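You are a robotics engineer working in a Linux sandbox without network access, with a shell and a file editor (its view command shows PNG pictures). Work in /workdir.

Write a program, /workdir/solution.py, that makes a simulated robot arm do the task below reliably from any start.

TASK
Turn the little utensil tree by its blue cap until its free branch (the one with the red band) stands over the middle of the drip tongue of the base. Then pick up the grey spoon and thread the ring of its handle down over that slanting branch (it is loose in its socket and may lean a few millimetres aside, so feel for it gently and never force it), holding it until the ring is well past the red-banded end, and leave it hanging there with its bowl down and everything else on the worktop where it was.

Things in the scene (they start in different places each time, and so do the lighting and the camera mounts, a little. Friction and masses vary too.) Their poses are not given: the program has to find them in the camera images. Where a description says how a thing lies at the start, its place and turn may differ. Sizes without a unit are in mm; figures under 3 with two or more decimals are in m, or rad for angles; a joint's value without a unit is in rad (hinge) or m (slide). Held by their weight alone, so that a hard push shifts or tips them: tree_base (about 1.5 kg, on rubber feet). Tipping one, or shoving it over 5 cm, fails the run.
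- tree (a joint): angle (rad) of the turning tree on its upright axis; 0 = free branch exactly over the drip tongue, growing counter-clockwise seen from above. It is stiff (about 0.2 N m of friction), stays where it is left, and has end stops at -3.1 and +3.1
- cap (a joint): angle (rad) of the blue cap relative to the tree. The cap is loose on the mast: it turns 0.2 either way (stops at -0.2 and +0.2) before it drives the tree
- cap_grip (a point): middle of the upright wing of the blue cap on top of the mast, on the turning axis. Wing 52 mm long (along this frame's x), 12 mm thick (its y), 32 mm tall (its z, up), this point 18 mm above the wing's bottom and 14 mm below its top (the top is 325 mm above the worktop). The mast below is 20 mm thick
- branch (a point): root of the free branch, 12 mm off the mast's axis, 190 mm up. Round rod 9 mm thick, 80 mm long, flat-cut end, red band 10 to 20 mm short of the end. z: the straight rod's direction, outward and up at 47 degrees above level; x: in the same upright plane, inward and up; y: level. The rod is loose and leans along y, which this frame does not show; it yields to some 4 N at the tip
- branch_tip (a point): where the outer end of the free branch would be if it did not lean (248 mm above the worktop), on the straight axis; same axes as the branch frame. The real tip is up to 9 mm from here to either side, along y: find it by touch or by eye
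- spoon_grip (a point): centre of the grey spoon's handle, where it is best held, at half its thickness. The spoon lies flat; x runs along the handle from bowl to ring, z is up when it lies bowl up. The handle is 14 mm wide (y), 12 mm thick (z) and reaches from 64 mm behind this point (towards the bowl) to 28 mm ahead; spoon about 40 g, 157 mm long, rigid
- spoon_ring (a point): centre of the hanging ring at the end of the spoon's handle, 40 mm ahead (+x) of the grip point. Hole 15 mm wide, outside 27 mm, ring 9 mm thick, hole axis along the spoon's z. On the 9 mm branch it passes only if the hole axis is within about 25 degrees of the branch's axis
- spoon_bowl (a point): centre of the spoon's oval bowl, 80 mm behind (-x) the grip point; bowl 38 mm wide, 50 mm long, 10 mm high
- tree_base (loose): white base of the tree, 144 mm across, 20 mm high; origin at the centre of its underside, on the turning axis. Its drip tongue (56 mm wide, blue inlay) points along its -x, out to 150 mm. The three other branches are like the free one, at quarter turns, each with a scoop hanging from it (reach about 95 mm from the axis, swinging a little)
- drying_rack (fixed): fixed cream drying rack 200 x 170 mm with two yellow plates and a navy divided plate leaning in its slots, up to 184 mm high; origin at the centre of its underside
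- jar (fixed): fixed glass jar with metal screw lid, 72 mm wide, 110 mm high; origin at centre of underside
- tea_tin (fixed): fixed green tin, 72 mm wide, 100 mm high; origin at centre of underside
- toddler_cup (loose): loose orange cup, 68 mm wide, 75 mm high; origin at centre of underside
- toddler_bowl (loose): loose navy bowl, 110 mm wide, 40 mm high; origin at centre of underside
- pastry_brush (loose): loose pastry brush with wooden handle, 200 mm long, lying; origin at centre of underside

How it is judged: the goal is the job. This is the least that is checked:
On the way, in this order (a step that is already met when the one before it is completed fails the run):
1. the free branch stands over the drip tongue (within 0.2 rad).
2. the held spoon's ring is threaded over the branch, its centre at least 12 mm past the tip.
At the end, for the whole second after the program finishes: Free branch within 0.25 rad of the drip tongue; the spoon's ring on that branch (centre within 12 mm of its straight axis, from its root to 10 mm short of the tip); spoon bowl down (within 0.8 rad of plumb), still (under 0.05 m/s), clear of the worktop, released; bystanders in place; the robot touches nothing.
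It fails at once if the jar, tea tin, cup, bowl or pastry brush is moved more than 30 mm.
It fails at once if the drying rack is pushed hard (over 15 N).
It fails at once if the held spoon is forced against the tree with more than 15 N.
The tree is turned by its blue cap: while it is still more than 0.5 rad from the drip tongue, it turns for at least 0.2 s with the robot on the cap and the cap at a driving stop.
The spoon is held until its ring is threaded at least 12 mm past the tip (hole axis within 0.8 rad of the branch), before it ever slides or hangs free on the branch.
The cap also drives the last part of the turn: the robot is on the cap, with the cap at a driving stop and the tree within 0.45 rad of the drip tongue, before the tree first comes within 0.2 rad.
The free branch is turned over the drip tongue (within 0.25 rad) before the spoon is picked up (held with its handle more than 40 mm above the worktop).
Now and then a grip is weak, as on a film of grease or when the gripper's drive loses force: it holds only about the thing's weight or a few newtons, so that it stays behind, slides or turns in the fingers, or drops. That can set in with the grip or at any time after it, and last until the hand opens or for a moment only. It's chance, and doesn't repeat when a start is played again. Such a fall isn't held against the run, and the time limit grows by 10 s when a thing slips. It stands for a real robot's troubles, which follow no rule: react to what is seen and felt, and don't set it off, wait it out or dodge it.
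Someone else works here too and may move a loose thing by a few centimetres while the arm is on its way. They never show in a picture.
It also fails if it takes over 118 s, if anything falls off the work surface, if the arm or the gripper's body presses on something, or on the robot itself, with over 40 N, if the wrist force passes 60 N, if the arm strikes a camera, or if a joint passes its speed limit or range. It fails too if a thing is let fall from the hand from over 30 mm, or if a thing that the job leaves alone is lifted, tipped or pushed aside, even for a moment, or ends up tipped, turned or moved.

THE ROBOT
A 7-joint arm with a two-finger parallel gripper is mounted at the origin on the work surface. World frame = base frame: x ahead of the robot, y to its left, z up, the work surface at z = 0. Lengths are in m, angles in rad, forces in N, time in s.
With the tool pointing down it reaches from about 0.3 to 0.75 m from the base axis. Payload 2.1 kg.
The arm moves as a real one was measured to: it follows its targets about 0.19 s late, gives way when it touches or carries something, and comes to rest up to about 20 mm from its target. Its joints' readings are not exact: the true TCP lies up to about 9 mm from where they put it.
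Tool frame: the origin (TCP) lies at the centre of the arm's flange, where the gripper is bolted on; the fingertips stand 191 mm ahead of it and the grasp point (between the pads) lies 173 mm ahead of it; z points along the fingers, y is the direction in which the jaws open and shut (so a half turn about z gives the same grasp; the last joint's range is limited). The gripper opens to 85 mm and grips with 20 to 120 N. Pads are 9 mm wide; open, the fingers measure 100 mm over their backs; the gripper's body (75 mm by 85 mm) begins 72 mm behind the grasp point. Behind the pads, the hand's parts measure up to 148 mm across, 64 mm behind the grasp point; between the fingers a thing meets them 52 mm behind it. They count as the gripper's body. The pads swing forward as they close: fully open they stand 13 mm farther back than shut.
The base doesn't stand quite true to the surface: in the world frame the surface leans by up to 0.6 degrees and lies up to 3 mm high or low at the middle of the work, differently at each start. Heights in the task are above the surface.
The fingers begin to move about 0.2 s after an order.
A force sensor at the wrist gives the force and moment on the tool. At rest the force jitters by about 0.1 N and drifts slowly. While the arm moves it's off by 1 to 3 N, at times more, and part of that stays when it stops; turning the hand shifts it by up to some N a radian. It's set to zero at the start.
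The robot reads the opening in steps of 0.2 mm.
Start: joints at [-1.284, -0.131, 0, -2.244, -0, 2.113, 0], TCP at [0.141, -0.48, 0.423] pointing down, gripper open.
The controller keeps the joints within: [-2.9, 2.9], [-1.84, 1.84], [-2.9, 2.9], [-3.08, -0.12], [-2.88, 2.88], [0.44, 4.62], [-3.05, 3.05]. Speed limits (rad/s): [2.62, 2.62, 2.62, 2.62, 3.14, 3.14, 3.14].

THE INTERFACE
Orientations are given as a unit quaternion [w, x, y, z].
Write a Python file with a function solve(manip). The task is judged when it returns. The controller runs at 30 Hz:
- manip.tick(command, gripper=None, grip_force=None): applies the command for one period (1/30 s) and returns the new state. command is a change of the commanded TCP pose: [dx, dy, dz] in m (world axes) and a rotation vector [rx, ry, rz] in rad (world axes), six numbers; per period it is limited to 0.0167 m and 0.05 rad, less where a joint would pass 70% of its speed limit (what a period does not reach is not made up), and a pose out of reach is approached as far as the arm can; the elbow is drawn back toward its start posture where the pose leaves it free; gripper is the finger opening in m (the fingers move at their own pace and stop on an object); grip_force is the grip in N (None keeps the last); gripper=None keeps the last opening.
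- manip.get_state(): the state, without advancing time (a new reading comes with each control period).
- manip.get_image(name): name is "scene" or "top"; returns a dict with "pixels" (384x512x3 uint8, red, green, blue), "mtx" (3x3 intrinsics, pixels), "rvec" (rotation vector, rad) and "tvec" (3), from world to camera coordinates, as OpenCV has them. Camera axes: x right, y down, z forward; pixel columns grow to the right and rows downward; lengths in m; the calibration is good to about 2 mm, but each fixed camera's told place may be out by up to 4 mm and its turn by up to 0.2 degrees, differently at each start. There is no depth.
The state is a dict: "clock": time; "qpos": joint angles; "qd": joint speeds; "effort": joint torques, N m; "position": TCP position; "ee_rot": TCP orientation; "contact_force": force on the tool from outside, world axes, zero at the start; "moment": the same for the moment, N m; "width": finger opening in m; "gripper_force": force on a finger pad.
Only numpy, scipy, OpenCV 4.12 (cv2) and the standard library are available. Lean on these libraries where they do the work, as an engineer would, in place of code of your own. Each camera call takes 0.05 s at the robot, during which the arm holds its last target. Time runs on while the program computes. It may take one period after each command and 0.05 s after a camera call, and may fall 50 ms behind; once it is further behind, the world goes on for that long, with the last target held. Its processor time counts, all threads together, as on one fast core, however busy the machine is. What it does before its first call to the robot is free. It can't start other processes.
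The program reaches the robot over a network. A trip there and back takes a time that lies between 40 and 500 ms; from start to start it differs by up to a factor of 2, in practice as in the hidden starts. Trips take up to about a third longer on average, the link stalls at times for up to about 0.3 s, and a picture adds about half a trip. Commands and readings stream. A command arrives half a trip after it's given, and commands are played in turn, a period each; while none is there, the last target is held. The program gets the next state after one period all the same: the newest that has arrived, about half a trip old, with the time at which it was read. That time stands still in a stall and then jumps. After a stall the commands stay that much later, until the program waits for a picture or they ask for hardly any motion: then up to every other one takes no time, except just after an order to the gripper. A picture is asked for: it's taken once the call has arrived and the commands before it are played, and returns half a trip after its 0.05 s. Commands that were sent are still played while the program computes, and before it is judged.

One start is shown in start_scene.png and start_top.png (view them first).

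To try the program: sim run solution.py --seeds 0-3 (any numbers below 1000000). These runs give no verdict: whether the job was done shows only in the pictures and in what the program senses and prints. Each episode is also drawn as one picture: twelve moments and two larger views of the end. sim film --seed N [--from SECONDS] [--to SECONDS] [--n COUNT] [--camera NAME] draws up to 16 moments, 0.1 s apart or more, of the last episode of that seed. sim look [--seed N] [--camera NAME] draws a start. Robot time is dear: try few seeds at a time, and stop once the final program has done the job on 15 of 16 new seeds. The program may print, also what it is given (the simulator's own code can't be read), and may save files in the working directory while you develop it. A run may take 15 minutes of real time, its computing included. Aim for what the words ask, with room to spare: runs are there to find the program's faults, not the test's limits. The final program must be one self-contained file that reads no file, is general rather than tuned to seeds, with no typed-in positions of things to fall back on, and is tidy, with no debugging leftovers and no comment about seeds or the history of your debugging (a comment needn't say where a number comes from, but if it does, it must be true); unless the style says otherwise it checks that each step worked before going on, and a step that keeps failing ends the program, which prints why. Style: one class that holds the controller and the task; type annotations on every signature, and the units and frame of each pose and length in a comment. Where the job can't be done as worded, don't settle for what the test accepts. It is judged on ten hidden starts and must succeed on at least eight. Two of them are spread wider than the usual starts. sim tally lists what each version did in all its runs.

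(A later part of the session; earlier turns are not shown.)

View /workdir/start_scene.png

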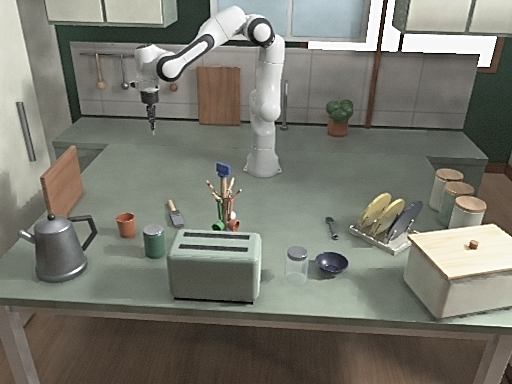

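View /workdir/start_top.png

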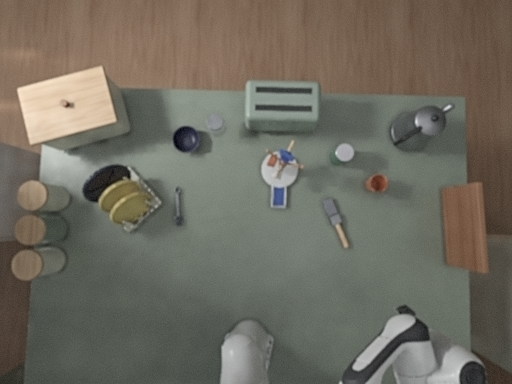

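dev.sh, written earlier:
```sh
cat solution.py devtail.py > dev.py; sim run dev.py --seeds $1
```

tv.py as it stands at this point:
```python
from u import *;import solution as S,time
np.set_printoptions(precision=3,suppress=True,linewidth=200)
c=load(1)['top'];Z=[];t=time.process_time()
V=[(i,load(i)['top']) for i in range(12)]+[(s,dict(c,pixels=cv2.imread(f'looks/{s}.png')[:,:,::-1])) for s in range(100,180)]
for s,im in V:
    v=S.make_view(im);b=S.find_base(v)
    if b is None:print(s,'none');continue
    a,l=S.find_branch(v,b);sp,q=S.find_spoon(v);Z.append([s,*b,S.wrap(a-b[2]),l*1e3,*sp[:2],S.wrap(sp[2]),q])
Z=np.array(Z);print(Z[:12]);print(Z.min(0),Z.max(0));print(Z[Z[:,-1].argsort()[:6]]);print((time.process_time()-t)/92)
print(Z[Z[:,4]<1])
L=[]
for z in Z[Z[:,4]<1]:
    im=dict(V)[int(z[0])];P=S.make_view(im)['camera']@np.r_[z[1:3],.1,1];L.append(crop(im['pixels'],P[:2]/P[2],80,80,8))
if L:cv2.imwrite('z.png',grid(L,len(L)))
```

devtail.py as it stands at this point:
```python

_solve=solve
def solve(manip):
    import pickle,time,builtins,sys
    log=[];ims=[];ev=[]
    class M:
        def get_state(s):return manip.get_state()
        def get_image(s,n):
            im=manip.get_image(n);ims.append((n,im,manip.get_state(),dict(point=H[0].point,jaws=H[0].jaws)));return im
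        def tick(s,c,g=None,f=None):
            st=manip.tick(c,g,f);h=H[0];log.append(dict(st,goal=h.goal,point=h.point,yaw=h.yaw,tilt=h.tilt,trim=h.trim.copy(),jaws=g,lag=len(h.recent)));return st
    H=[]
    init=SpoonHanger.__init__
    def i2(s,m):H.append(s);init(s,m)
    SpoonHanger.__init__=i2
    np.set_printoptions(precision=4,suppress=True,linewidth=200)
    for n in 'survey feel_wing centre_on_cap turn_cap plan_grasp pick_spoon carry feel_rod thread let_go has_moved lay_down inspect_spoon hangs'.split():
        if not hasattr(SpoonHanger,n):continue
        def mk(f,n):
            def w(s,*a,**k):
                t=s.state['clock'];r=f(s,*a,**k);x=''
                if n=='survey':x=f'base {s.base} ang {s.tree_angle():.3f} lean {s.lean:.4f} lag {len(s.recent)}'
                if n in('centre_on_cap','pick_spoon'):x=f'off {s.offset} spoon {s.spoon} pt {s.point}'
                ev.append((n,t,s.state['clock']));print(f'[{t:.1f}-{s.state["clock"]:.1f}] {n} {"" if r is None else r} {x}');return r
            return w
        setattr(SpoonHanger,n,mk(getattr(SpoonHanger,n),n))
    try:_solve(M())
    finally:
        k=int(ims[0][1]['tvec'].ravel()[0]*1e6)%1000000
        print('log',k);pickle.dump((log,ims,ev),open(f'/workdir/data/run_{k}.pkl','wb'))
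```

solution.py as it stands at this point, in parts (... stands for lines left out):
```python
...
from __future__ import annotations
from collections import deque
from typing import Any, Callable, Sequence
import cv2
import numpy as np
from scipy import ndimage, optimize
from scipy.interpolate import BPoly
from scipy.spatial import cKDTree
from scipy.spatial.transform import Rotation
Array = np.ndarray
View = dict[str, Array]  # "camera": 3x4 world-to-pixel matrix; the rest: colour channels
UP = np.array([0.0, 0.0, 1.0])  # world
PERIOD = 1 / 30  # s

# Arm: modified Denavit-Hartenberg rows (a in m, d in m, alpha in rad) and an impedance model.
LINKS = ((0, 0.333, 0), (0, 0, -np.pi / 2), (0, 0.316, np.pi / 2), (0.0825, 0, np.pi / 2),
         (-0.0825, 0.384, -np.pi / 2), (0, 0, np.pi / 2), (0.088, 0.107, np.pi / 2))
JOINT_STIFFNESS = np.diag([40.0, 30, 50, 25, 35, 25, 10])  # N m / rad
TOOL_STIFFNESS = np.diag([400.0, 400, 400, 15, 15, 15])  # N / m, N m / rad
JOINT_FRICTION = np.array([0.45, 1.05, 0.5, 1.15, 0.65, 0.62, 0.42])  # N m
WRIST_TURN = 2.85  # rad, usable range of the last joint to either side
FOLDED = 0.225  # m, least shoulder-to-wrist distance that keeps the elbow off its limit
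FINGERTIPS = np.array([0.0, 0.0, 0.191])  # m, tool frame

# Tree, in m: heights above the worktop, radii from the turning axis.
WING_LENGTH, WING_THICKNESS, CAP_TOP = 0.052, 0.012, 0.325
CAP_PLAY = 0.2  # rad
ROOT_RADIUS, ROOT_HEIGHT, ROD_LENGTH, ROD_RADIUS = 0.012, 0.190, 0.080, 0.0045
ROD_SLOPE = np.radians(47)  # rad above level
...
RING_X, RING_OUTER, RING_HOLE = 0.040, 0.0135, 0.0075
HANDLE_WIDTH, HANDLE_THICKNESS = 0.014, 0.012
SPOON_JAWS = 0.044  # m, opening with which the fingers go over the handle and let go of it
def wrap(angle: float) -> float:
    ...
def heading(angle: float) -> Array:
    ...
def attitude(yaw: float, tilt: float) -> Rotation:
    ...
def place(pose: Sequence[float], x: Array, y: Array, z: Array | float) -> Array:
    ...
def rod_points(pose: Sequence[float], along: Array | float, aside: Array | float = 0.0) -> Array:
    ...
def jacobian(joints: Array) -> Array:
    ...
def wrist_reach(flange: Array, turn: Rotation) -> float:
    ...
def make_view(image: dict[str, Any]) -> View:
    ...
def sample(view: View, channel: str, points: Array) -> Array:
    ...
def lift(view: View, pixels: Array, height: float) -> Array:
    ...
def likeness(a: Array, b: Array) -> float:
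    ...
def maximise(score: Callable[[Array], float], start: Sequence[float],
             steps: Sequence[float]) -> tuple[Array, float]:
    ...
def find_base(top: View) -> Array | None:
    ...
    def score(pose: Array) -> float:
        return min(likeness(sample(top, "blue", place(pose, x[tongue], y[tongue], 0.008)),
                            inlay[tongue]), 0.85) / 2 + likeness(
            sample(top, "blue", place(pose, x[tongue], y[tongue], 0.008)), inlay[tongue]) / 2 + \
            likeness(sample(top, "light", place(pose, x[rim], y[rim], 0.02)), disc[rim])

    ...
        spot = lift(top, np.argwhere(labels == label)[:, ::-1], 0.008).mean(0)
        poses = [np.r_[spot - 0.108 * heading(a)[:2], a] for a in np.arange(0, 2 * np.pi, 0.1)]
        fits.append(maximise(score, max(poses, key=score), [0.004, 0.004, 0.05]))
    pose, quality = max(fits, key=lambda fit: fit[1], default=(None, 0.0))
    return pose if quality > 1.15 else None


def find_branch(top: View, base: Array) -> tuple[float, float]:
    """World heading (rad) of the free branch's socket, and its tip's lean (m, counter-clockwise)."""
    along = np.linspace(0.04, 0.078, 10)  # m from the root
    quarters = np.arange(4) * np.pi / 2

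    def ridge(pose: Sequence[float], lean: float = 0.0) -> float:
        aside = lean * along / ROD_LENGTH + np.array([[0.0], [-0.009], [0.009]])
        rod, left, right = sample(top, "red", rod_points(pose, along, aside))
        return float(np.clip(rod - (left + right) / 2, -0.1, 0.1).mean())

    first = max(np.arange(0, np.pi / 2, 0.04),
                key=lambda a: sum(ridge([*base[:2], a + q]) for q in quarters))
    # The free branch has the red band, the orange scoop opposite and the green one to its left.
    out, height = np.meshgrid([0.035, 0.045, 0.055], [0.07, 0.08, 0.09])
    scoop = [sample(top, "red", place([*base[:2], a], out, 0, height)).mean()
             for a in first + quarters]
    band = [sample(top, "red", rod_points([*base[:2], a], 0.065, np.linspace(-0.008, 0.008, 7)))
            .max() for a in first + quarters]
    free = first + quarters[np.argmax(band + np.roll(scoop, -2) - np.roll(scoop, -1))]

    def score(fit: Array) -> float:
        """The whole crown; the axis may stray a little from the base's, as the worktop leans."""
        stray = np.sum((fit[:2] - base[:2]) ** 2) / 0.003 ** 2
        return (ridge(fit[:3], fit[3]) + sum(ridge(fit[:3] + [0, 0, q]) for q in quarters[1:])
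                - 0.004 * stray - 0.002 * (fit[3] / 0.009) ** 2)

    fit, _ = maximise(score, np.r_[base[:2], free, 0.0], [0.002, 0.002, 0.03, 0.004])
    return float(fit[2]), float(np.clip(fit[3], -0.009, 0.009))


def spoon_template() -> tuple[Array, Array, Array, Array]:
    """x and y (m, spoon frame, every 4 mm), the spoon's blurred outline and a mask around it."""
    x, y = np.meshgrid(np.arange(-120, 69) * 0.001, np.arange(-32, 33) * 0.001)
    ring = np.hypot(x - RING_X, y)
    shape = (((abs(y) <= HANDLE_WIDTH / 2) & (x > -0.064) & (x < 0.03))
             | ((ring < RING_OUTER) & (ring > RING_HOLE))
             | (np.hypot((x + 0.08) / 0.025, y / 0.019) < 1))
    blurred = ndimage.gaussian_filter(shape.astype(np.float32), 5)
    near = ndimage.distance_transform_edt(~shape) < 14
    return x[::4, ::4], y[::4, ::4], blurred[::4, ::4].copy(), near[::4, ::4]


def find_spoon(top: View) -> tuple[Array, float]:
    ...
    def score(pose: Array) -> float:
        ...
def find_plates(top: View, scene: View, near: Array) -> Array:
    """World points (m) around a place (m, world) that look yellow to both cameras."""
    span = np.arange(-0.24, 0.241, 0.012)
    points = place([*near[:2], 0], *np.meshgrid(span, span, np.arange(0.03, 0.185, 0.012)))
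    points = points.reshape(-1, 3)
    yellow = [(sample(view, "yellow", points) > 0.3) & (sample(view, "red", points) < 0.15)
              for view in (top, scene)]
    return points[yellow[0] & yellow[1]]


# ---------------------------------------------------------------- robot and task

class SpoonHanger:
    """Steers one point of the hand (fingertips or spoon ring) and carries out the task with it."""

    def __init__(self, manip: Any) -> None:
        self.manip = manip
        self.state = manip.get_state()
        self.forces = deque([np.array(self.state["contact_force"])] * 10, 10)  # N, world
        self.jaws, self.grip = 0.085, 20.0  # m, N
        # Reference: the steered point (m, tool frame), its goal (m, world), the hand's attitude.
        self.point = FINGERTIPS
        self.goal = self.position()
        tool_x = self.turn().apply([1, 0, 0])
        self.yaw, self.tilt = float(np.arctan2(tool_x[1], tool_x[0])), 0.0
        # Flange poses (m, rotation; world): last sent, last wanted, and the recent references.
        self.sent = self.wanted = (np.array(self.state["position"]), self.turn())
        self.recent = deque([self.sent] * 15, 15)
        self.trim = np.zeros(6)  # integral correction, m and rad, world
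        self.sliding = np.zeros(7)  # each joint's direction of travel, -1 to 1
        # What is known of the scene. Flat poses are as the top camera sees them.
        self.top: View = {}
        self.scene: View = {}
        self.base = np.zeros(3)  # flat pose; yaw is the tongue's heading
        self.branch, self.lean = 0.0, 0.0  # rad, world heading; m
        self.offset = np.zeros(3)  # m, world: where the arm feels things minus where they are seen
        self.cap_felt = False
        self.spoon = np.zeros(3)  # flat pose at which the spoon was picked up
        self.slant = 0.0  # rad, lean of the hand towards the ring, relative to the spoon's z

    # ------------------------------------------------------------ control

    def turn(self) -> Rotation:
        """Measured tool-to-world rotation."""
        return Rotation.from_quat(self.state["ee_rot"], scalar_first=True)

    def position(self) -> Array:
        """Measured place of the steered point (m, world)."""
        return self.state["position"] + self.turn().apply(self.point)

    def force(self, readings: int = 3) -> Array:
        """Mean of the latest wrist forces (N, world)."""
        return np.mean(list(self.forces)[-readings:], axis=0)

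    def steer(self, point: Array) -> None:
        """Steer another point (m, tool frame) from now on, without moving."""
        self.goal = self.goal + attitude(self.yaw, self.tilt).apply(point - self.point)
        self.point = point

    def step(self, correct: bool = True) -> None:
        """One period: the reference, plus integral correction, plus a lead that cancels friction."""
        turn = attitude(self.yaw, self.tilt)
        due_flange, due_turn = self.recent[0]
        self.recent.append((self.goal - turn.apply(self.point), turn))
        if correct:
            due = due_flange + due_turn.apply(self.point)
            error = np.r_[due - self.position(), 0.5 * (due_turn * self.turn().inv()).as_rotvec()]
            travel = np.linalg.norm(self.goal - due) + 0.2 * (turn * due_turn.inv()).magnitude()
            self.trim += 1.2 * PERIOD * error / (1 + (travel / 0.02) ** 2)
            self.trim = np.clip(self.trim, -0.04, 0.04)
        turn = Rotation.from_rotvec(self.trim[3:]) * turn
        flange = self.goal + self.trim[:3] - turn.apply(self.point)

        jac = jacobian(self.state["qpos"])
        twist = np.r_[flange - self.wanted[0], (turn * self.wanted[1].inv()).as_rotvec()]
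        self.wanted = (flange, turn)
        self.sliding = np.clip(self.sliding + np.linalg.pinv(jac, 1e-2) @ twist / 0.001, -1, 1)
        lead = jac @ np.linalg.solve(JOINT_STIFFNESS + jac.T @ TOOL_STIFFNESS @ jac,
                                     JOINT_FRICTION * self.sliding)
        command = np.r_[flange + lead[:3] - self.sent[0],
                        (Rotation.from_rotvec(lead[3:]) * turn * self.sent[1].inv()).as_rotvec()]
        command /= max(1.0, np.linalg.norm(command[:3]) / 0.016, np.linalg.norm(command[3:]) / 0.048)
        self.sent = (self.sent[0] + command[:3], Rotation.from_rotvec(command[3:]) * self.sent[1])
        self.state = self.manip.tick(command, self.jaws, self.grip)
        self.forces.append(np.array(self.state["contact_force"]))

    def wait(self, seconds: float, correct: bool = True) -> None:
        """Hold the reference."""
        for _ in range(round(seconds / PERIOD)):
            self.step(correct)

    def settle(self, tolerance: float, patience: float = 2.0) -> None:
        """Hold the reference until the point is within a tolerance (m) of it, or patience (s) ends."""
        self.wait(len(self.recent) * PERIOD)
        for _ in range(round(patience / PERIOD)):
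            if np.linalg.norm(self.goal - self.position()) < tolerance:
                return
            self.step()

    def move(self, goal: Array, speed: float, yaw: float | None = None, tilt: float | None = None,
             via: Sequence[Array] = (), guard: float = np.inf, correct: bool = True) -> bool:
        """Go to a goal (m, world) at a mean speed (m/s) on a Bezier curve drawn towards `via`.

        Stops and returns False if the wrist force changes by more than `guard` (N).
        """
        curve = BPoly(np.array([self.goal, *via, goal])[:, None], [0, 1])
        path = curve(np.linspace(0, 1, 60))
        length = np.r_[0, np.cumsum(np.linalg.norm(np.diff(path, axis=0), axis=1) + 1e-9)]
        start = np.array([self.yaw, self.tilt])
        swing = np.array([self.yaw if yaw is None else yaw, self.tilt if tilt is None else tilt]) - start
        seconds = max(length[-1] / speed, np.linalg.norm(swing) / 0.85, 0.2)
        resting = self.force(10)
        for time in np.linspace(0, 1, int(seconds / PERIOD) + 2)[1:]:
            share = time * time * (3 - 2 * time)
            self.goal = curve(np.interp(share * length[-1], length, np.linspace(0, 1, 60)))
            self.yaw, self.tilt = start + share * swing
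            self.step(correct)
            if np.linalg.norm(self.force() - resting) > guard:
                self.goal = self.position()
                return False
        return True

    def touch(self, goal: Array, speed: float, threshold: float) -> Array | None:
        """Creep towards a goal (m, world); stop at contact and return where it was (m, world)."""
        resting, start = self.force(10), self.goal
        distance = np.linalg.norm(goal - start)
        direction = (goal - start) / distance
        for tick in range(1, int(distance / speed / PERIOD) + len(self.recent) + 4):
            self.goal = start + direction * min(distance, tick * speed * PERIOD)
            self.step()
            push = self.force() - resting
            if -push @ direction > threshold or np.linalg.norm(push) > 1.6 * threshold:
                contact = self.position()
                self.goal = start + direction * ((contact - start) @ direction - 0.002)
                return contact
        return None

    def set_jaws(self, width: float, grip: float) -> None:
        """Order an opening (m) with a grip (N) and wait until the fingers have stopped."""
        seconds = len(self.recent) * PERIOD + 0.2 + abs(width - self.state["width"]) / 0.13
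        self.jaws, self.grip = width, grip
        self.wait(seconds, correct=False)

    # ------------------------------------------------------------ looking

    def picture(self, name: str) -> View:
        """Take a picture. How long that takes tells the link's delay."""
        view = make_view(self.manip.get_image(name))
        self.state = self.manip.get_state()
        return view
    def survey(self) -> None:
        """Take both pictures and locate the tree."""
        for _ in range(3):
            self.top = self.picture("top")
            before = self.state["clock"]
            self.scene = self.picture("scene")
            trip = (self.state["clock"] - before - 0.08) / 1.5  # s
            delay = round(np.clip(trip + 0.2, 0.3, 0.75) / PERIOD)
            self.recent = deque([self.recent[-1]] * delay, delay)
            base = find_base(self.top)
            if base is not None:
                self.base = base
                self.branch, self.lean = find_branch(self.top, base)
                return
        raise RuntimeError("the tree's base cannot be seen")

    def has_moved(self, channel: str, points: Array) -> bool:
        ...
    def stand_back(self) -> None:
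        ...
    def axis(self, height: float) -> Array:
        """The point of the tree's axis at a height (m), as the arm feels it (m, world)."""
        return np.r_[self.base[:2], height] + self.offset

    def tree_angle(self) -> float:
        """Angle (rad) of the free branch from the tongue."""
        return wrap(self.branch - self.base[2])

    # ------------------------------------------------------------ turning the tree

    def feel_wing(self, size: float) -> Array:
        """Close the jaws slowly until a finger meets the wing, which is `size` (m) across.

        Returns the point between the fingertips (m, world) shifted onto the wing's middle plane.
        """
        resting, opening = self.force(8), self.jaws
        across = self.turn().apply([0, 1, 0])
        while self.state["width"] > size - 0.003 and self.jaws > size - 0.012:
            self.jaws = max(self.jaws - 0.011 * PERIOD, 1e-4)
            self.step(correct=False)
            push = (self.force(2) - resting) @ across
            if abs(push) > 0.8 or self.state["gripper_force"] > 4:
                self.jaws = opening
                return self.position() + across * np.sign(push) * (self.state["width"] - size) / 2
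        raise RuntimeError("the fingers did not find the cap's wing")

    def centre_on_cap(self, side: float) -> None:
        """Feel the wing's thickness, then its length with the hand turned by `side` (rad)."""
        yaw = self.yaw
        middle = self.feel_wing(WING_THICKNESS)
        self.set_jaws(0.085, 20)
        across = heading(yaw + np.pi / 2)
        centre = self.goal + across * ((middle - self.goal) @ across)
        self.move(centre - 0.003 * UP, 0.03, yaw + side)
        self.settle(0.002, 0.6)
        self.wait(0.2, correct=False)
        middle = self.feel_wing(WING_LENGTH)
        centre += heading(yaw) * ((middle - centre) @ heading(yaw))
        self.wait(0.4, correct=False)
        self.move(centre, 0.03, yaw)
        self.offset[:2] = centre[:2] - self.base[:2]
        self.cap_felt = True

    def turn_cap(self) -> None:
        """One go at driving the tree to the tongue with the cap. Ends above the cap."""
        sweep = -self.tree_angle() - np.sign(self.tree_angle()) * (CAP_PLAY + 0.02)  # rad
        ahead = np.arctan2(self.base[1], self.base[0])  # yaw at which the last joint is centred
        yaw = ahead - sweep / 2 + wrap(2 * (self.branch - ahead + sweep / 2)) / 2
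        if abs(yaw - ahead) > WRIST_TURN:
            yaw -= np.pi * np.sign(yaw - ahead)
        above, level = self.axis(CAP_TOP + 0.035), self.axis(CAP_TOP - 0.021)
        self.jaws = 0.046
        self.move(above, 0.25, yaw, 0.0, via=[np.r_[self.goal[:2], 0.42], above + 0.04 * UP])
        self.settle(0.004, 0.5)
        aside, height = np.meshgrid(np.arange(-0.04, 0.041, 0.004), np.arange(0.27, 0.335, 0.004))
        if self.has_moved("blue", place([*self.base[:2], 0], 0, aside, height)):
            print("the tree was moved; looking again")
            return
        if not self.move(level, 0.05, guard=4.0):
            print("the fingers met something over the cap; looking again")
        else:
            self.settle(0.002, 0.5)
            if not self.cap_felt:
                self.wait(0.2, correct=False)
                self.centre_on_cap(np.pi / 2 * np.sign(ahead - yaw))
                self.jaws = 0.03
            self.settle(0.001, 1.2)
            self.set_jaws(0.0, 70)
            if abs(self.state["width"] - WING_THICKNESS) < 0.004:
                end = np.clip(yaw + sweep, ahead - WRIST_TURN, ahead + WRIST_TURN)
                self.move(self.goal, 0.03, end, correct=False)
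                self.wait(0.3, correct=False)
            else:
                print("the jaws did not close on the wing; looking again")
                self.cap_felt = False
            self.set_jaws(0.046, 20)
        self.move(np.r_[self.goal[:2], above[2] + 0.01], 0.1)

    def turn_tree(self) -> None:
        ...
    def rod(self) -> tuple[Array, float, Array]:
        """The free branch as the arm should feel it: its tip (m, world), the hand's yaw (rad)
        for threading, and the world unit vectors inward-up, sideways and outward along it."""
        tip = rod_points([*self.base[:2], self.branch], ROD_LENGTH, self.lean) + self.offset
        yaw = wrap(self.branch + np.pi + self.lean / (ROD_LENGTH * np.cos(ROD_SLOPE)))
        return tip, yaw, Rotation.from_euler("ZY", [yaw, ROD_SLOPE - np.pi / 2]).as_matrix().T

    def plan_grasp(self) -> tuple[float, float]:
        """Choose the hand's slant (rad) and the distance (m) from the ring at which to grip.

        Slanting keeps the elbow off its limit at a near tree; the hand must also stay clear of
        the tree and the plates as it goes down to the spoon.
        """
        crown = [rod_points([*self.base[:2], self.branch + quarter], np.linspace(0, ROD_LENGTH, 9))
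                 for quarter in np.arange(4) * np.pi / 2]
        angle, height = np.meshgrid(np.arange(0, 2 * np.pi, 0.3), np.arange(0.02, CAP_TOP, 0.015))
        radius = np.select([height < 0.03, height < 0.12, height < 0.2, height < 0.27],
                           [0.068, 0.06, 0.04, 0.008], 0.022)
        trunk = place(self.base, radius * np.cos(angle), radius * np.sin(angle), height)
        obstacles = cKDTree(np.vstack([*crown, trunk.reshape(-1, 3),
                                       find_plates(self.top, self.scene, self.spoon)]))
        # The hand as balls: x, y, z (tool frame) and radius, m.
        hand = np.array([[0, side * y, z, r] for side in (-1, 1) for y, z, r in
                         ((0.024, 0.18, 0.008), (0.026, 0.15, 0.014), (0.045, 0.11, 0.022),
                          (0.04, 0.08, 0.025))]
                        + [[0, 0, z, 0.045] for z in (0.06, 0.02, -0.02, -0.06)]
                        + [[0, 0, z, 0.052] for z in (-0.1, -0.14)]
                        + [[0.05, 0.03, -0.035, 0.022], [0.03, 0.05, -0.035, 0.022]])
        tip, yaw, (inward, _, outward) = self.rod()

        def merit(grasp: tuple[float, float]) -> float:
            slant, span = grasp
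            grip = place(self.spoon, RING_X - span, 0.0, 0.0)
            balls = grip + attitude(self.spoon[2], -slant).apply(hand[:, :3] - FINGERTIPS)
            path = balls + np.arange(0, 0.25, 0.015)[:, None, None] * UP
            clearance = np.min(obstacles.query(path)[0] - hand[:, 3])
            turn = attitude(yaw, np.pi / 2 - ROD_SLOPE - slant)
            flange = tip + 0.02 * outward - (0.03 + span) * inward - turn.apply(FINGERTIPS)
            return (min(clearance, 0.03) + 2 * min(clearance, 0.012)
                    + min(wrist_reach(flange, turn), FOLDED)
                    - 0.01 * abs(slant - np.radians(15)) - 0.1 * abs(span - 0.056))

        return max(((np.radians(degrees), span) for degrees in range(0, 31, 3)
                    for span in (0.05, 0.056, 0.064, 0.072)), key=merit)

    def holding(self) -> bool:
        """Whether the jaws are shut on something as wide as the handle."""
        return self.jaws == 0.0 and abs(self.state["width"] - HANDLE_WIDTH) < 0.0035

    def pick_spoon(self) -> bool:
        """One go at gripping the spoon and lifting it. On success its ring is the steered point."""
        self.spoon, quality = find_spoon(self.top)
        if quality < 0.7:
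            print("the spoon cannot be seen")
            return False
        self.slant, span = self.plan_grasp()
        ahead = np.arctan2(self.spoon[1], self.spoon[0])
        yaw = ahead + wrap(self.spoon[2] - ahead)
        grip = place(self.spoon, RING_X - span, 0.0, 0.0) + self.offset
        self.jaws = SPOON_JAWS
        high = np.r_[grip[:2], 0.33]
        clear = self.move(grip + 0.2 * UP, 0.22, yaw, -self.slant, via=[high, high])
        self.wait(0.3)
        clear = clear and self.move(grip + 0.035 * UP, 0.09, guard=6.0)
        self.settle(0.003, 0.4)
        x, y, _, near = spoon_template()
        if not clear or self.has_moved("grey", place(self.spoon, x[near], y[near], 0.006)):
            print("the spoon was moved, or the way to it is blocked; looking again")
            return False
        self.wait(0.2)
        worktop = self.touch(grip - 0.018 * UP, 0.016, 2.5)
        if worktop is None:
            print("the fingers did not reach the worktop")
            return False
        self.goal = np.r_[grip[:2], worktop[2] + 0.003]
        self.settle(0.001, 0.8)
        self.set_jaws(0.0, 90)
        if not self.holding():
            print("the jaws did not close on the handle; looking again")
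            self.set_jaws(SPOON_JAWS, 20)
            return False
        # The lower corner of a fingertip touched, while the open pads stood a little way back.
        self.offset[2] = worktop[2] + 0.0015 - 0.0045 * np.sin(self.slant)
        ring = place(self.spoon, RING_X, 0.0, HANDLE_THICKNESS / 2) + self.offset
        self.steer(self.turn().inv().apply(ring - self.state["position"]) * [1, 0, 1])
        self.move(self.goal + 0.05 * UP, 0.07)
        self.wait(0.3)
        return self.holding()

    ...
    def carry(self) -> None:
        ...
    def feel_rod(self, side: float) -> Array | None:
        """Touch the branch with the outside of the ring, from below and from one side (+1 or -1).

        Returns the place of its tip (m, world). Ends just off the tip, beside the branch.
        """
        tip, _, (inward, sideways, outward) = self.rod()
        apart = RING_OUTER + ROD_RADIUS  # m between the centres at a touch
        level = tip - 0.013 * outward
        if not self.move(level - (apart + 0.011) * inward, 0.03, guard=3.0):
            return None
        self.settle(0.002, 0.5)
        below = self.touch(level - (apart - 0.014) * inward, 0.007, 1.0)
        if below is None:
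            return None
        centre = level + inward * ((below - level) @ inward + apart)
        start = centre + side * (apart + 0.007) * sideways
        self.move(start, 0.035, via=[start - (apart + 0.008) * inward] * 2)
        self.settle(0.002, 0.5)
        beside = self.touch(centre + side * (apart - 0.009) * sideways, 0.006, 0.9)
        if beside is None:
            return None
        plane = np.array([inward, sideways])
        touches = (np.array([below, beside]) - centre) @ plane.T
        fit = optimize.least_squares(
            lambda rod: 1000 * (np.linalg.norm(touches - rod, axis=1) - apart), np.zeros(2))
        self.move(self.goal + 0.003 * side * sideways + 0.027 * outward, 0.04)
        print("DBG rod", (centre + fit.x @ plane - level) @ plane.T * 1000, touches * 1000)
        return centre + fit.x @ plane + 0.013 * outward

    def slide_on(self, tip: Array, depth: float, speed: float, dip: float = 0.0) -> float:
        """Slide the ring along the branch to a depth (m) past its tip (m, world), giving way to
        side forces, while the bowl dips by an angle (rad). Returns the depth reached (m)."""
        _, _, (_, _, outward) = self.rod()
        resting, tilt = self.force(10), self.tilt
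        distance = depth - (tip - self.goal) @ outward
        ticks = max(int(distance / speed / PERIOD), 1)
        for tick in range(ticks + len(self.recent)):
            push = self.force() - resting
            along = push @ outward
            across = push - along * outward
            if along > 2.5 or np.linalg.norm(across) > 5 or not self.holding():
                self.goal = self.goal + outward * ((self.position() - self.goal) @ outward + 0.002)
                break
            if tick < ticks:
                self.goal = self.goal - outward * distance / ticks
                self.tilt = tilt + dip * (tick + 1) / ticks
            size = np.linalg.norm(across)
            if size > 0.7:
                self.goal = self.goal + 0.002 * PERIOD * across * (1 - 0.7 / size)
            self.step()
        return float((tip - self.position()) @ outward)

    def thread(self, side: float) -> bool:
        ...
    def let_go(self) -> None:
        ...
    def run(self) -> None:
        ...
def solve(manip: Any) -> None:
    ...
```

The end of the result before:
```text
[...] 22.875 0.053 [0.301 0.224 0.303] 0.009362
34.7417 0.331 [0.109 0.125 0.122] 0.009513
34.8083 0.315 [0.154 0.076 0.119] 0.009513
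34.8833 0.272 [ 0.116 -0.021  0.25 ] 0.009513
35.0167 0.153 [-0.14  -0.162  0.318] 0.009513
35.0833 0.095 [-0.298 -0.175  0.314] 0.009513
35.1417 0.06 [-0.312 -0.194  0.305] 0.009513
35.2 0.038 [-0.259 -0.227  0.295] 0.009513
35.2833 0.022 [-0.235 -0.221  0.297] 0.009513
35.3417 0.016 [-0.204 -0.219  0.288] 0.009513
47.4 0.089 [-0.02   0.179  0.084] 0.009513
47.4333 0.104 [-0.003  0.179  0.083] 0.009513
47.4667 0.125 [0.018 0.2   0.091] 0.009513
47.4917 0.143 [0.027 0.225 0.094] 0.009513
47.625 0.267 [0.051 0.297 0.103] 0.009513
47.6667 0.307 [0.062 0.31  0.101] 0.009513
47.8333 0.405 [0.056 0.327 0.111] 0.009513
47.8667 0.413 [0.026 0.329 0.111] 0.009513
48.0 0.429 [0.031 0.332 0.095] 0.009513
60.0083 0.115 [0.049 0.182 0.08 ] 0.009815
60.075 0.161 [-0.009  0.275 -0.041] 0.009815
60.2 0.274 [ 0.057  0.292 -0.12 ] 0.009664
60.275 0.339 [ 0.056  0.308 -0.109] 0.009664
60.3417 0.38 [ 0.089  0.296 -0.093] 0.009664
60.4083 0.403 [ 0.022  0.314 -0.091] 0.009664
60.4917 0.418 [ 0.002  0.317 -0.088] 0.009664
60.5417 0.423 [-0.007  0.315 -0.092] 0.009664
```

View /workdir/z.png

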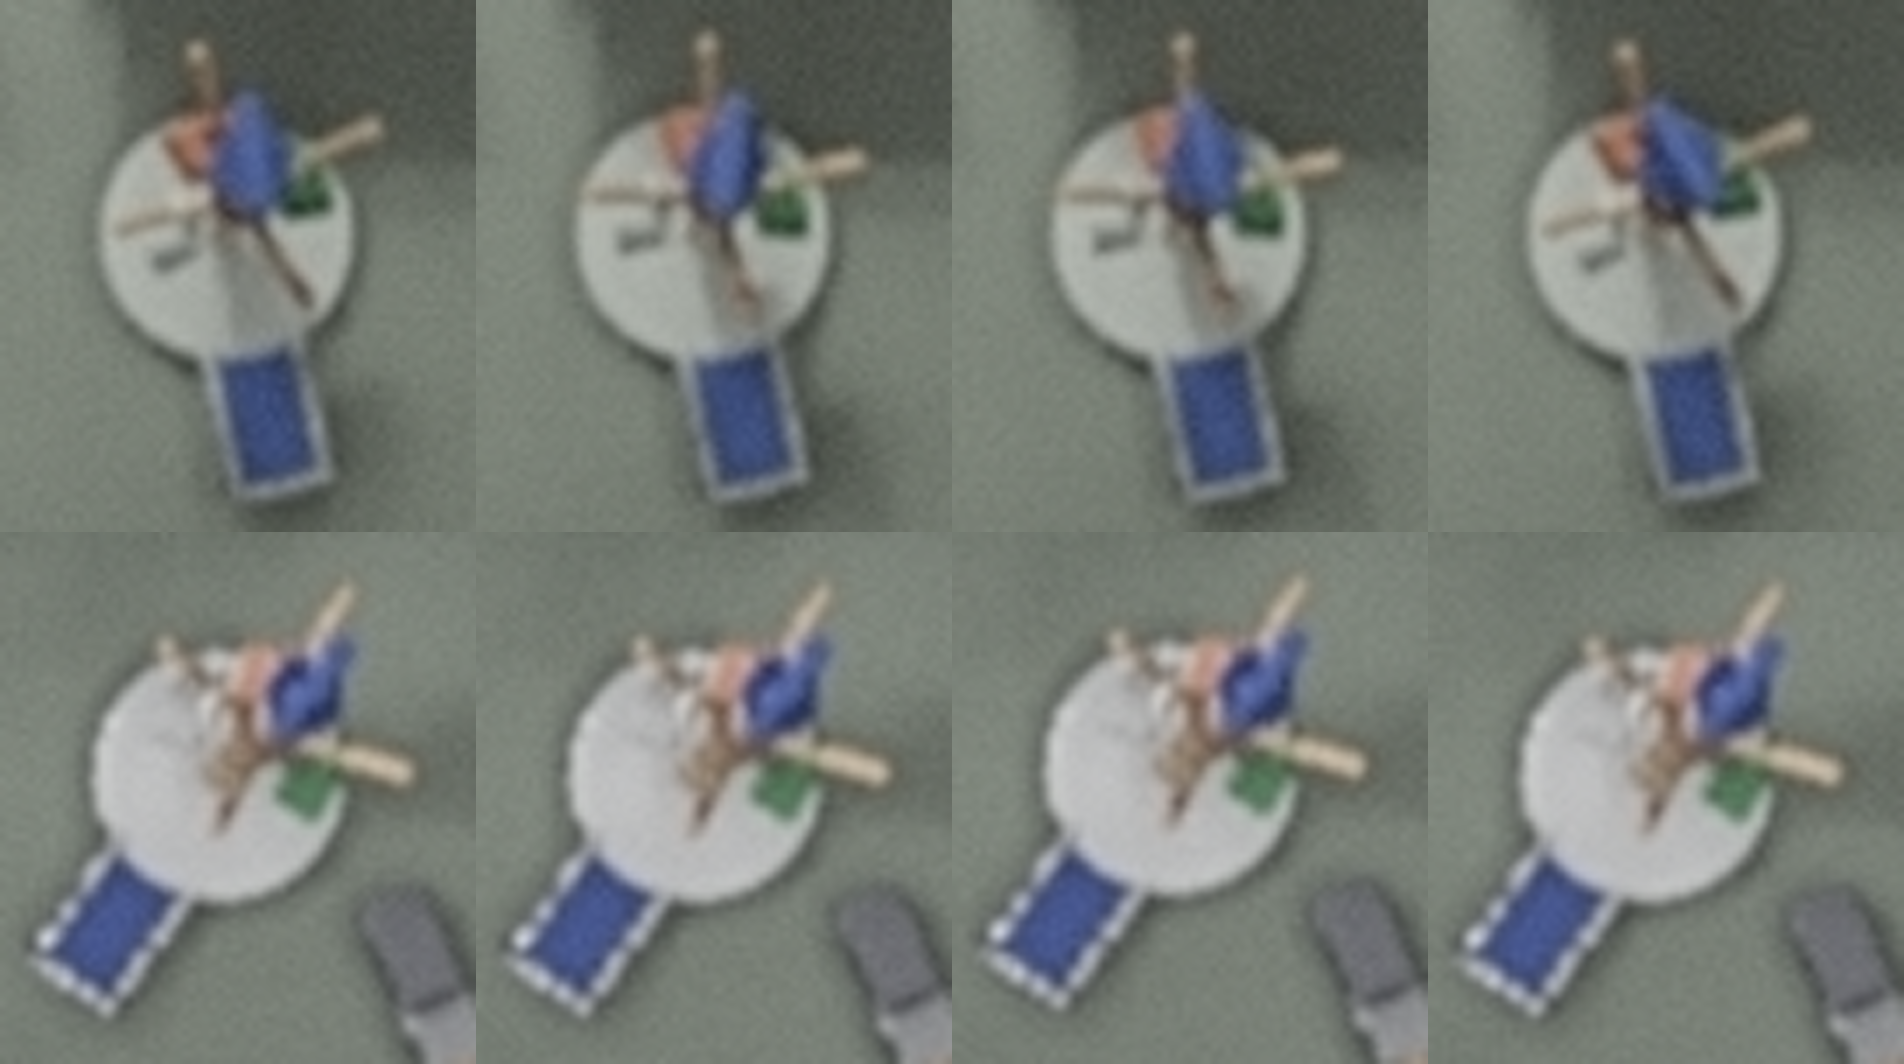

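```bash
cd /workdir; cat > ed1.py <<'E'
import re
s=open('solution.py').read()
def rep(a,b,c=1):
    global s
    assert s.count(a)>=1,a
    s=s.replace(a,b)
def between(a,b,new):
    global s
    i=s.index(a);j=s.index(b,i);s=s[:i]+new+s[j:]
E
cat > ed.py <<'E'
exec(open('ed1.py').read())
rep('''WRIST_TURN =''','''ELBOW_PULL = 0.5 * np.array([0, 1, 1, 1, 1, 1, 0])  # 1 / s, towards the start posture
HAND_MOMENT = 1.38  # N m, of the hand's weight about the flange when it is held level
WRIST_TURN =''')
between('        return min(likeness(sample(top, "blue"','    fits = []','''        blue = sample(top, "blue", place(pose, x[tongue], y[tongue], 0.008))
        light = sample(top, "light", place(pose, x[rim], y[rim], 0.02))
        return likeness(blue, inlay[tongue]) + likeness(light, disc[rim])

''')
between('def find_branch','def spoon_template','''def find_cap(top: View, base: Array) -> Array:
    """World x, y (m) of the cap's middle; the worktop's lean puts it a little off the base's."""
    x, y = np.meshgrid(*[np.arange(-0.04, 0.041, 0.002)] * 2)
    points = place(base, x, y, CAP_TOP - 0.017)
    blue = sample(top, "blue", points)
    weight = np.clip(blue / blue.max(), 0.15, 0.6) - 0.15
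    return np.tensordot(weight, points[..., :2]) / weight.sum()


def find_branch(top: View, cap: Array) -> tuple[float, float]:
    """World heading (rad) of the free branch's socket, and its tip's lean (m, counter-clockwise).

    `cap` is the world x, y (m) of the tree's axis.
    """
    along = np.linspace(0.04, 0.078, 10)  # m from the root
    out, height = np.meshgrid([0.035, 0.045, 0.055], [0.07, 0.08, 0.09])  # m, the scoops' bowls

    def ridge(pose: Array, lean: float = 0.0) -> float:
        """How much redder than its surroundings a branch at this flat pose is."""
        aside = lean * along / ROD_LENGTH + np.array([[0.0], [-0.009], [0.009]])
        rod, left, right = sample(top, "red", rod_points(pose, along, aside))
        return float(np.clip(rod - (left + right) / 2, -0.1, 0.08).mean())

    def crown(fit: Array) -> float:
        """All four branches, for the axis' x and y, the free one's heading and its lean."""
        fixed = sum(ridge(fit[:3] + [0, 0, quarter * np.pi / 2]) for quarter in (1, 2, 3))
        stray = np.sum((fit[:2] - cap) ** 2) / 0.003 ** 2
        return fixed + ridge(fit[:3], fit[3]) - 0.006 * stray - 0.002 * (fit[3] / 0.009) ** 2

    def marks(free: float) -> float:
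        """The free branch has the red band, the orange scoop opposite, the green one beside."""
        band = sample(top, "red", rod_points([*cap, free], 0.065, np.linspace(-0.008, 0.008, 7)))
        green, orange = (sample(top, "red", place([*cap, free + turn], out, 0, height)).mean()
                         for turn in (np.pi / 2, np.pi))
        return band.max() + orange - green

    free = max(np.arange(0, 2 * np.pi, 0.05), key=lambda a: crown(np.r_[cap, a, 0]) + marks(a))
    fit, _ = maximise(crown, np.r_[cap, free, 0.0], [0.002, 0.002, 0.05, 0.004])
    return float(fit[2]), float(np.clip(fit[3], -0.009, 0.009))


''')
between('        self.forces = deque','        self.jaws, self.grip = 0.085','''        self.loads = deque([np.zeros(6)] * 10, 10)  # wrist force (N) and moment (N m), world
''')
rep('''        tool_x = self.turn().apply([1, 0, 0])
        self.yaw, self.tilt = float(np.arctan2(tool_x[1], tool_x[0])), 0.0
''','''        self.yaw, self.tilt = self.hand_yaw(0.0), 0.0
''')
rep('''        self.sliding = np.zeros(7)  # each joint's direction of travel, -1 to 1
''','''        self.home = self.posture = np.array(self.state["qpos"])  # rad; the joint targets, modelled
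        self.sliding = np.zeros(7)  # each joint's direction of travel, -1 to 1
        self.elbow_lag = np.zeros(7)  # rad, by which friction holds the elbow's free swing back
''')
rep('''        self.branch, self.lean = 0.0, 0.0''','''        self.cap = np.zeros(2)  # m, world x and y
        self.branch, self.lean = 0.0, 0.0''')
between('    def force(self','    def steer','''    def hand_yaw(self, near: float) -> float:
        """Measured yaw (rad), in the turn closest to `near`."""
        x, y, _ = self.turn().apply([1, 0, 0])
        return near + wrap(np.arctan2(y, x) - near)

    def load(self, readings: int) -> Array:
        """Mean of the latest wrist forces (N) and moments (N m), world."""
        return np.mean(list(self.loads)[-readings:], axis=0)

    def push(self, resting: Array) -> Array:
        """Force on the steered point (N, world) since a resting load.

        Across the hand it is taken from the moment, which is far steadier than the force.
        """
        change = self.load(2) - resting
        lever = self.turn().apply(self.point)
        return (lever * (change[:3] @ lever) + np.cross(change[3:], lever)) / (lever @ lever)

''')
between('    def step(self','    def wait','''    def friction_lead(self, twist: Array) -> Array:
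        """How far (m and rad, world) the command must lead to overcome the joints' friction,
        when the wanted flange pose changes by a twist (m and rad, world)."""
        reversal = 0.0005  # rad of travel in which a joint's friction builds up
        jac = jacobian(self.posture)
        inverse, free = np.linalg.pinv(jac, 1e-2), np.linalg.svd(jac)[2][-1]
        travel = inverse @ twist + PERIOD * free * (free @ (ELBOW_PULL * (self.home - self.posture)))
        self.posture = self.posture + travel
        if np.linalg.norm(twist) < 1e-3:
            self.posture += 0.01 * (self.state["qpos"] - self.posture)
        compliance = np.linalg.inv(JOINT_STIFFNESS + jac.T @ TOOL_STIFFNESS @ jac)

        # The elbow's free swing cannot be led: it lags until its stiffness balances the friction.
        def sliding(slip: float) -> Array:
            return np.clip(self.sliding + (travel - slip * free) / reversal, -1, 1)

        lag = free @ self.elbow_lag
        slip = optimize.brentq(
            lambda slip: lag + slip - free @ compliance @ (JOINT_FRICTION * sliding(slip)), -1, 1,
            xtol=1e-7)
        self.sliding, self.elbow_lag = sliding(slip), (lag + slip) * free
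        return jac @ compliance @ (JOINT_FRICTION * self.sliding)

    def step(self, correct: bool = True) -> None:
        """One period: command the reference, plus integral correction, plus the friction lead."""
        turn = attitude(self.yaw, self.tilt)
        due_flange, due_turn = self.recent[0]
        self.recent.append((self.goal - turn.apply(self.point), turn))
        if correct:
            due = due_flange + due_turn.apply(self.point)
            askew = (due_turn * self.turn().inv()).as_rotvec()
            error = np.r_[due - self.position(), askew - np.clip(askew, -0.02, 0.02)]
            travel = np.linalg.norm(self.goal - due) + 0.2 * (turn * due_turn.inv()).magnitude()
            self.trim = np.clip(self.trim + 1.1 * PERIOD * error / (1 + (travel / 0.02) ** 2),
                                -TRIM_LIMIT, TRIM_LIMIT)
        turn = Rotation.from_rotvec(self.trim[3:]) * turn
        flange = self.goal + self.trim[:3] - turn.apply(self.point)
        lead = self.friction_lead(
            np.r_[flange - self.wanted[0], (turn * self.wanted[1].inv()).as_rotvec()])
        self.wanted = (flange, turn)
        command = np.r_[flange + lead[:3] - self.sent[0],
                        (Rotation.from_rotvec(lead[3:]) * turn * self.sent[1].inv()).as_rotvec()]
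        command /= max(1.0, np.linalg.norm(command[:3]) / 0.016, np.linalg.norm(command[3:]) / 0.048)
        self.sent = (self.sent[0] + command[:3], Rotation.from_rotvec(command[3:]) * self.sent[1])
        self.state = self.manip.tick(command, self.jaws, self.grip)
        weight = HAND_MOMENT * np.cross(self.turn().apply(UP), -UP)
        self.loads.append(np.r_[self.state["contact_force"], self.state["moment"] - weight])

''')
rep('FINGERTIPS = np','TRIM_LIMIT = np.repeat([0.04, 0.2], 3)  # m, rad\nFINGERTIPS = np')
rep('''             via: Sequence[Array] = (), guard: float = np.inf, correct: bool = True) -> bool:''','''             via: Sequence[Array] = (), guard: float = np.inf) -> bool:''')
rep('''        resting = self.force(10)
        for time''','''        resting = self.load(10)
        for time''')
rep('''            self.step(correct)
            if np.linalg.norm(self.force() - resting) > guard:''','''            self.step()
            if np.linalg.norm(self.push(resting)) > guard:''')
rep('resting, start = self.force(10)','resting, start = self.load(10)')
rep('push = self.force() - resting','push = self.push(resting)')
rep('resting, tilt = self.force(10)','resting, tilt = self.load(10)')
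rep('''                self.base = base
                self.branch, self.lean = find_branch(self.top, base)''','''                self.base, self.cap = base, find_cap(self.top, base)
                self.branch, self.lean = find_branch(self.top, self.cap)''')
rep('np.r_[self.base[:2], height]','np.r_[self.cap, height]')
rep('[*self.base[:2], self.branch','[*self.cap, self.branch')
rep('place([*self.base[:2], 0], 0, aside','place([*self.cap, 0], 0, aside')
between('    def feel_wing','    def turn_cap','''    def feel_wing(self, centre: Array, size: float) -> Array:
        """Close the jaws slowly until a finger meets the wing, which is `size` (m) across them.

        Returns `centre` (m, world) shifted onto the wing's middle plane, and reopens the jaws.
        """
        self.wait(0.2, correct=False)
        resting, opening = self.load(6), self.jaws
        across = self.turn().apply([0, 1, 0]) * [1, 1, 0]
        for tick in range(round((opening - size) / 0.011 / PERIOD) + 2 * len(self.recent) + 10):
            self.jaws = max(opening - 0.011 * PERIOD * tick, size - 0.002)
            self.step(correct=False)
            push = self.push(resting) @ across
            if abs(push) > 0.5 or self.state["gripper_force"] > 3:
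                self.jaws = opening
                aside = np.sign(push) * max(self.state["width"] - size, 0.0) / 2
                return centre + across * ((self.position() - centre) @ across + aside)
        raise RuntimeError("the fingers did not find the cap's wing")

    def centre_on_cap(self, side: float) -> None:
        """Find the tree's axis by feeling the wing's thickness, then its length with the hand
        turned by `side` (rad), then its thickness again, now on the axis."""
        yaw = self.yaw
        centre = self.feel_wing(self.goal, WING_THICKNESS)
        self.jaws = 0.085
        self.wait(0.7, correct=False)
        self.move(centre - 0.003 * UP, 0.03, yaw + side)
        self.settle(0.002, 0.5)
        centre = self.feel_wing(centre, WING_LENGTH)
        self.wait(0.3, correct=False)
        self.move(centre, 0.03, yaw)
        self.jaws = 0.023
        self.settle(0.0015, 1.0)
        self.wait(0.4)
        self.goal = self.feel_wing(centre, WING_THICKNESS)
        self.offset[:2] = self.goal[:2] - self.cap
        self.cap_felt = True

    def drive_cap(self, limits: tuple[float, float]) -> None:
        """Turn the held cap through its play and on by the tree's angle, within yaw limits (rad).

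        The hand gives way sideways, so as not to rock the tree.
        """
        angle, start, resting = self.tree_angle(), self.yaw, self.load(1) * 0 + self.unloaded
        way = -np.sign(angle)
        end, driving, rate = start + way * (abs(angle) + 2.5 * CAP_PLAY), False, 0.0
        idle = 0
        while idle < len(self.recent):
            left = np.clip(end, *limits) - self.yaw
            fastest = 0.7 if driving else min(0.35, 1.2 * abs(angle))  # rad / s
            rate = min(rate + 1.0 * PERIOD, fastest, np.sqrt(2.0 * abs(left)))
            self.yaw += np.clip(left, -rate * PERIOD, rate * PERIOD)
            idle = idle + 1 if abs(left) < 1e-3 else 0
            self.give_way(self.push(resting) * [1, 1, 0])
            self.step(correct=False)
            if not driving and -way * (self.load(1) - resting)[5] > 0.08:
                driving, end = True, self.hand_yaw(self.yaw) - angle + way * 0.01

''')
rep('self.load(1) * 0 + self.unloaded','resting')
rep('''angle, start, resting = self.tree_angle(), self.yaw, resting''','''angle, start = self.tree_angle(), self.yaw''')
rep('''def drive_cap(self, limits: tuple[float, float])''','''def drive_cap(self, resting: Array, limits: tuple[float, float])''')
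rep('''    def set_jaws(''','''    def give_way(self, push: Array) -> None:
        """Let the goal drift for one period with a force (N, world) beyond a dead band."""
        size = np.linalg.norm(push)
        if size > 0.5:
            self.goal = self.goal + 0.0012 * PERIOD * push * (1 - 0.5 / size)

    def set_jaws(''')
between('            size = np.linalg.norm(across)','            self.step()\n        return float((tip','            self.give_way(across)\n')
between('                self.wait(0.2, correct=False)\n                self.centre_on_cap','            else:\n                print("the jaws did not close on the wing','''                self.centre_on_cap(np.pi / 2 * np.sign(ahead - yaw))
                self.wait(0.3, correct=False)
            self.settle(0.001, 1.2)
            resting = self.load(6)
            self.set_jaws(0.0, 70)
            if self.holding():
                self.drive_cap(resting, (ahead - WRIST_TURN, ahead + WRIST_TURN))
''')
between('    def holding','    def pick_spoon','')
rep('''    # ------------------------------------------------------------ looking
''','''    def holding(self) -> bool:
        """Whether the jaws are shut on the wing or the handle; the pads squash by some mm."""
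        return self.jaws == 0.0 and 0.004 < self.state["width"] < 0.018

    # ------------------------------------------------------------ looking
''')
rep('grip = place(self.spoon, RING_X - span, 0.0, 0.0) + self.offset','offset = self.offset * [0.7, 0.7, 1]  # only part of it carries over from the cap\n        grip = place(self.spoon, RING_X - span, 0.0, 0.0) + offset')
rep('''        ring = place(self.spoon, RING_X, 0.0, HANDLE_THICKNESS / 2) + self.offset
''','''        offset[2] = self.offset[2]
        ring = place(self.spoon, RING_X, 0.0, HANDLE_THICKNESS / 2) + offset
''')
rep('self.set_jaws(0.0, 90)','self.set_jaws(0.0, 70)')
rep('apart + 0.007) * sideways','apart + 0.010) * sideways')
open('solution.py','w').write(s)
E
python3 ed.py; sed -i 's/a,l=S.find_branch(v,b)/cap=S.find_cap(v,b);a,l=S.find_branch(v,cap)/; s/\*sp\[:2\],S.wrap(sp\[2\]),q/*(cap-b[:2])*1e3,*sp[:2],S.wrap(sp[2]),q/' tv.py; python3 tv.py; sed -i 's/survey feel_wing/survey drive_cap touch slide_on feel_wing/' devtail.py; sh dev.sh 1-2
```

```text
[[ 0.     0.594 -0.23   2.684  2.144  2.263  0.535 -4.734  0.564  0.17   0.227  0.973]
 [ 1.     0.604 -0.056  3.385  1.488  4.228  4.243 -3.402  0.522  0.163  0.389  0.953]
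 [ 2.     0.641 -0.166  2.741  1.871 -1.989 -2.586 -4.907  0.522  0.146 -0.022  0.96 ]
 [ 3.     0.665 -0.261  3.133  1.125  0.426 -3.094 -3.039  0.557  0.209 -0.071  0.959]
 [ 4.     0.566 -0.018  2.707  1.88   1.722  0.216 -0.399  0.473  0.2    0.227  0.955]
 [ 5.     0.51   0.019  2.878  1.139 -1.606 -1.872 -4.251  0.472  0.164  0.046  0.943]
 [ 6.     0.5   -0.214  2.97   2.348  1.18   4.732 -2.032  0.583  0.308 -0.238  0.96 ]
 [ 7.     0.67  -0.172  2.842  1.464  0.698 -3.457 -4.375  0.547  0.321 -0.021  0.972]
 [ 8.     0.581 -0.115  3.267  2.271 -4.091  1.465 -0.031  0.614  0.069 -0.599  0.932]
 [ 9.     0.658 -0.133  3.264  2.024  3.702  2.135 -0.486  0.63   0.066  0.046  0.956]
 [10.     0.654 -0.181  2.782  1.746  5.058  1.341 -3.296  0.566  0.172  0.411  0.965]
 [11.     0.536 -0.243  2.714  1.248 -1.764 -2.697 -2.087  0.466  0.35   0.116  0.939]]
[  0.      0.462  -0.303   2.632   1.044  -8.319 -13.489 -11.947   0.39    0.038  -1.009   0.831] [179.      0.698   0.026   3.408   2.424   9.      6.117   6.382   0.665   0.365   0.818   0.982]
[[177.      0.521  -0.256   3.06    2.134   4.004  -2.21   -2.549   0.577   0.27   -0.605   0.831]
 [160.      0.594  -0.096   3.106   1.972   3.971  -8.866  -6.004   0.574   0.174  -0.485   0.905]
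 [157.      0.561  -0.16    2.8     1.54   -4.385  -0.216 -10.473   0.611   0.298  -0.661   0.915]
 [173.      0.559  -0.206   3.033   1.542   4.018  -1.657 -10.201   0.506   0.203   0.454   0.929]
 [159.      0.563  -0.227   2.889   2.424   3.967   0.435   4.791   0.632   0.123  -0.708   0.93 ]
 [  8.      0.581  -0.115   3.267   2.271  -4.091   1.465  -0.031   0.614   0.069  -0.599   0.932]]
0.3344184338152174
[]
seed 1: ran (86.07 s, 1.14 s of it while the program computed)
  peaks (forces smoothed over 0.04 s; joint_speed as a share of its limit): {'wrist_N': 6.49, 'joint_speed': 0.68}
  printed:
    [0.0-0.9] survey  base [ 0.6039 -0.0556  3.3847] ang 1.488 lean 0.0042 lag 15
    [5.5-6.0] has_moved False 
    [8.2-11.6] feel_wing [ 0.6116 -0.0584  0.304 ] 
    [14.7-16.6] feel_wing [ 0.6135 -0.0695  0.304 ] 
    [20.6-22.3] feel_wing [ 0.6138 -0.0695  0.304 ] 
    [8.2-22.3] centre_on_cap  off [ 0.0056 -0.0105  0.    ] spoon [0. 0. 0.] pt [0.    0.    0.191]
    [24.9-29.2] drive_cap  
    [0.9-30.8] turn_cap  
    [32.7-33.8] survey  base [ 0.6053 -0.0565  3.3641] ang 0.042 lean 0.0036 lag 15
    the free branch stands +0.04 rad from the tongue
    [33.8-33.8] plan_grasp (np.float64(0.2617993877991494), 0.056) 
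    [38.4-39.0] has_moved True 
    the spoon was moved, or the way to it is blocked; looking again
    [33.8-39.0] pick_spoon False off [ 0.0056 -0.0105  0.    ] spoon [0.5223 0.1626 0.3867] pt [0.    0.    0.191]
    [41.1-42.3] survey  base [ 0.6053 -0.0566  3.3641] ang 0.052 lean 0.0039 lag 15
    [42.3-42.3] plan_grasp (np.float64(0.2617993877991494), 0.056) 
    [46.9-47.5] has_moved False 
    [47.7-50.2] touch [0.5128 0.1492 0.0036] 
    [42.3-53.5] pick_spoon True off [ 0.0056 -0.0105  0.0039] spoon [0.5226 0.1627 0.3891] pt [ 0.0541 -0.      0.1729]
    [53.5-57.6] carry  
    [60.9-63.1] touch [ 0.5485 -0.0914  0.2316] 
    [65.5-67.4] touch [ 0.5544 -0.0684  0.2431] 
    DBG rod [0.6702 1.6517] [[-18.      -0.0212]
     [ -0.3628  19.6494]]
    [58.7-68.1] feel_rod [ 0.5523 -0.0883  0.2529] 
    [70.9-75.0] slide_on 0.025665723209731418 
    DBG reached 0.025665723209731418
    [75.0-76.1] touch [ 0.5671 -0.0818  0.2304] 
    DBG caught -0.003536650642723032
    [77.1-79.4] slide_on 0.05490028686406867 
    the ring is 55 mm past the tip
    [58.7-79.4] thread True 
    [79.4-81.4] let_go  
    [83.1-84.4] survey  base [ 0.6053 -0.0566  3.3641] ang 0.016 lean 0.0025 lag 16
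    log 8467
seed 2: ran (82.91 s, 1.23 s of it while the program computed)
  peaks (forces smoothed over 0.04 s; joint_speed as a share of its limit): {'wrist_N': 6.25, 'joint_speed': 0.71}; upsets: ['spoon was moved 19 mm at 36.3 s']
  printed:
    [0.0-0.7] survey  base [ 0.6409 -0.1657  2.7407] ang 1.871 lean -0.0020 lag 13
    [4.7-5.1] has_moved False 
    [7.0-10.7] feel_wing [ 0.6375 -0.1705  0.304 ] 
    [13.7-16.4] feel_wing [ 0.6369 -0.1763  0.304 ] 
    [20.3-21.9] feel_wing [ 0.6374 -0.1764  0.304 ] 
    [7.0-21.9] centre_on_cap  off [-0.0009 -0.0058  0.    ] spoon [0. 0. 0.] pt [0.    0.    0.191]
    [24.7-29.2] drive_cap  
    [0.7-30.6] turn_cap  
    [33.0-34.1] survey  base [ 0.6413 -0.1655  2.7406] ang -0.013 lean -0.0025 lag 12
    the free branch stands -0.01 rad from the tongue
    [34.1-34.1] plan_grasp (np.float64(0.2617993877991494), 0.056) 
    [38.6-39.2] has_moved True 
    the spoon was moved, or the way to it is blocked; looking again
    [34.1-39.2] pick_spoon False off [-0.0009 -0.0058  0.    ] spoon [ 0.5221  0.146  -0.0222] pt [0.    0.    0.191]
    [41.3-42.1] survey  base [ 0.6413 -0.1655  2.7413] ang -0.022 lean -0.0013 lag 12
    [42.1-42.1] plan_grasp (np.float64(0.2617993877991494), 0.056) 
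    [47.0-47.6] has_moved False 
    [47.8-50.2] touch [0.5221 0.1328 0.0036] 
    [42.1-53.3] pick_spoon True off [-0.0009 -0.0058  0.0039] spoon [ 0.5382  0.1369 -0.0018] pt [0.0532 0.     0.1738]
    [53.3-57.1] carry  
    [59.4-62.1] touch [ 0.5774 -0.1473  0.2331] 
    [64.4-65.8] touch [ 0.5987 -0.1308  0.245 ] 
    DBG rod [2.4495 5.5923] [[-18.      -0.5181]
     [ -0.9663  23.592 ]]
    [57.9-66.5] feel_rod [ 0.5832 -0.1433  0.2541] 
    [68.5-72.5] slide_on 0.026273163051311554 
    DBG reached 0.026273163051311554
    [72.5-73.5] touch [ 0.5976 -0.15    0.2327] 
    DBG caught -0.002990843959268711
    [74.4-76.6] slide_on 0.05530593438201596 
    the ring is 55 mm past the tip
    [57.9-76.6] thread True 
    [76.6-78.5] let_go  
    [80.4-81.3] survey  base [ 0.6415 -0.1657  2.7407] ang -0.028 lean -0.0076 lag 13
    log 972474
seed 1 drawn, picture: /workdir/pics/film_18_1.png
seed 2 drawn, picture: /workdir/pics/film_18_2.png
2 run
```

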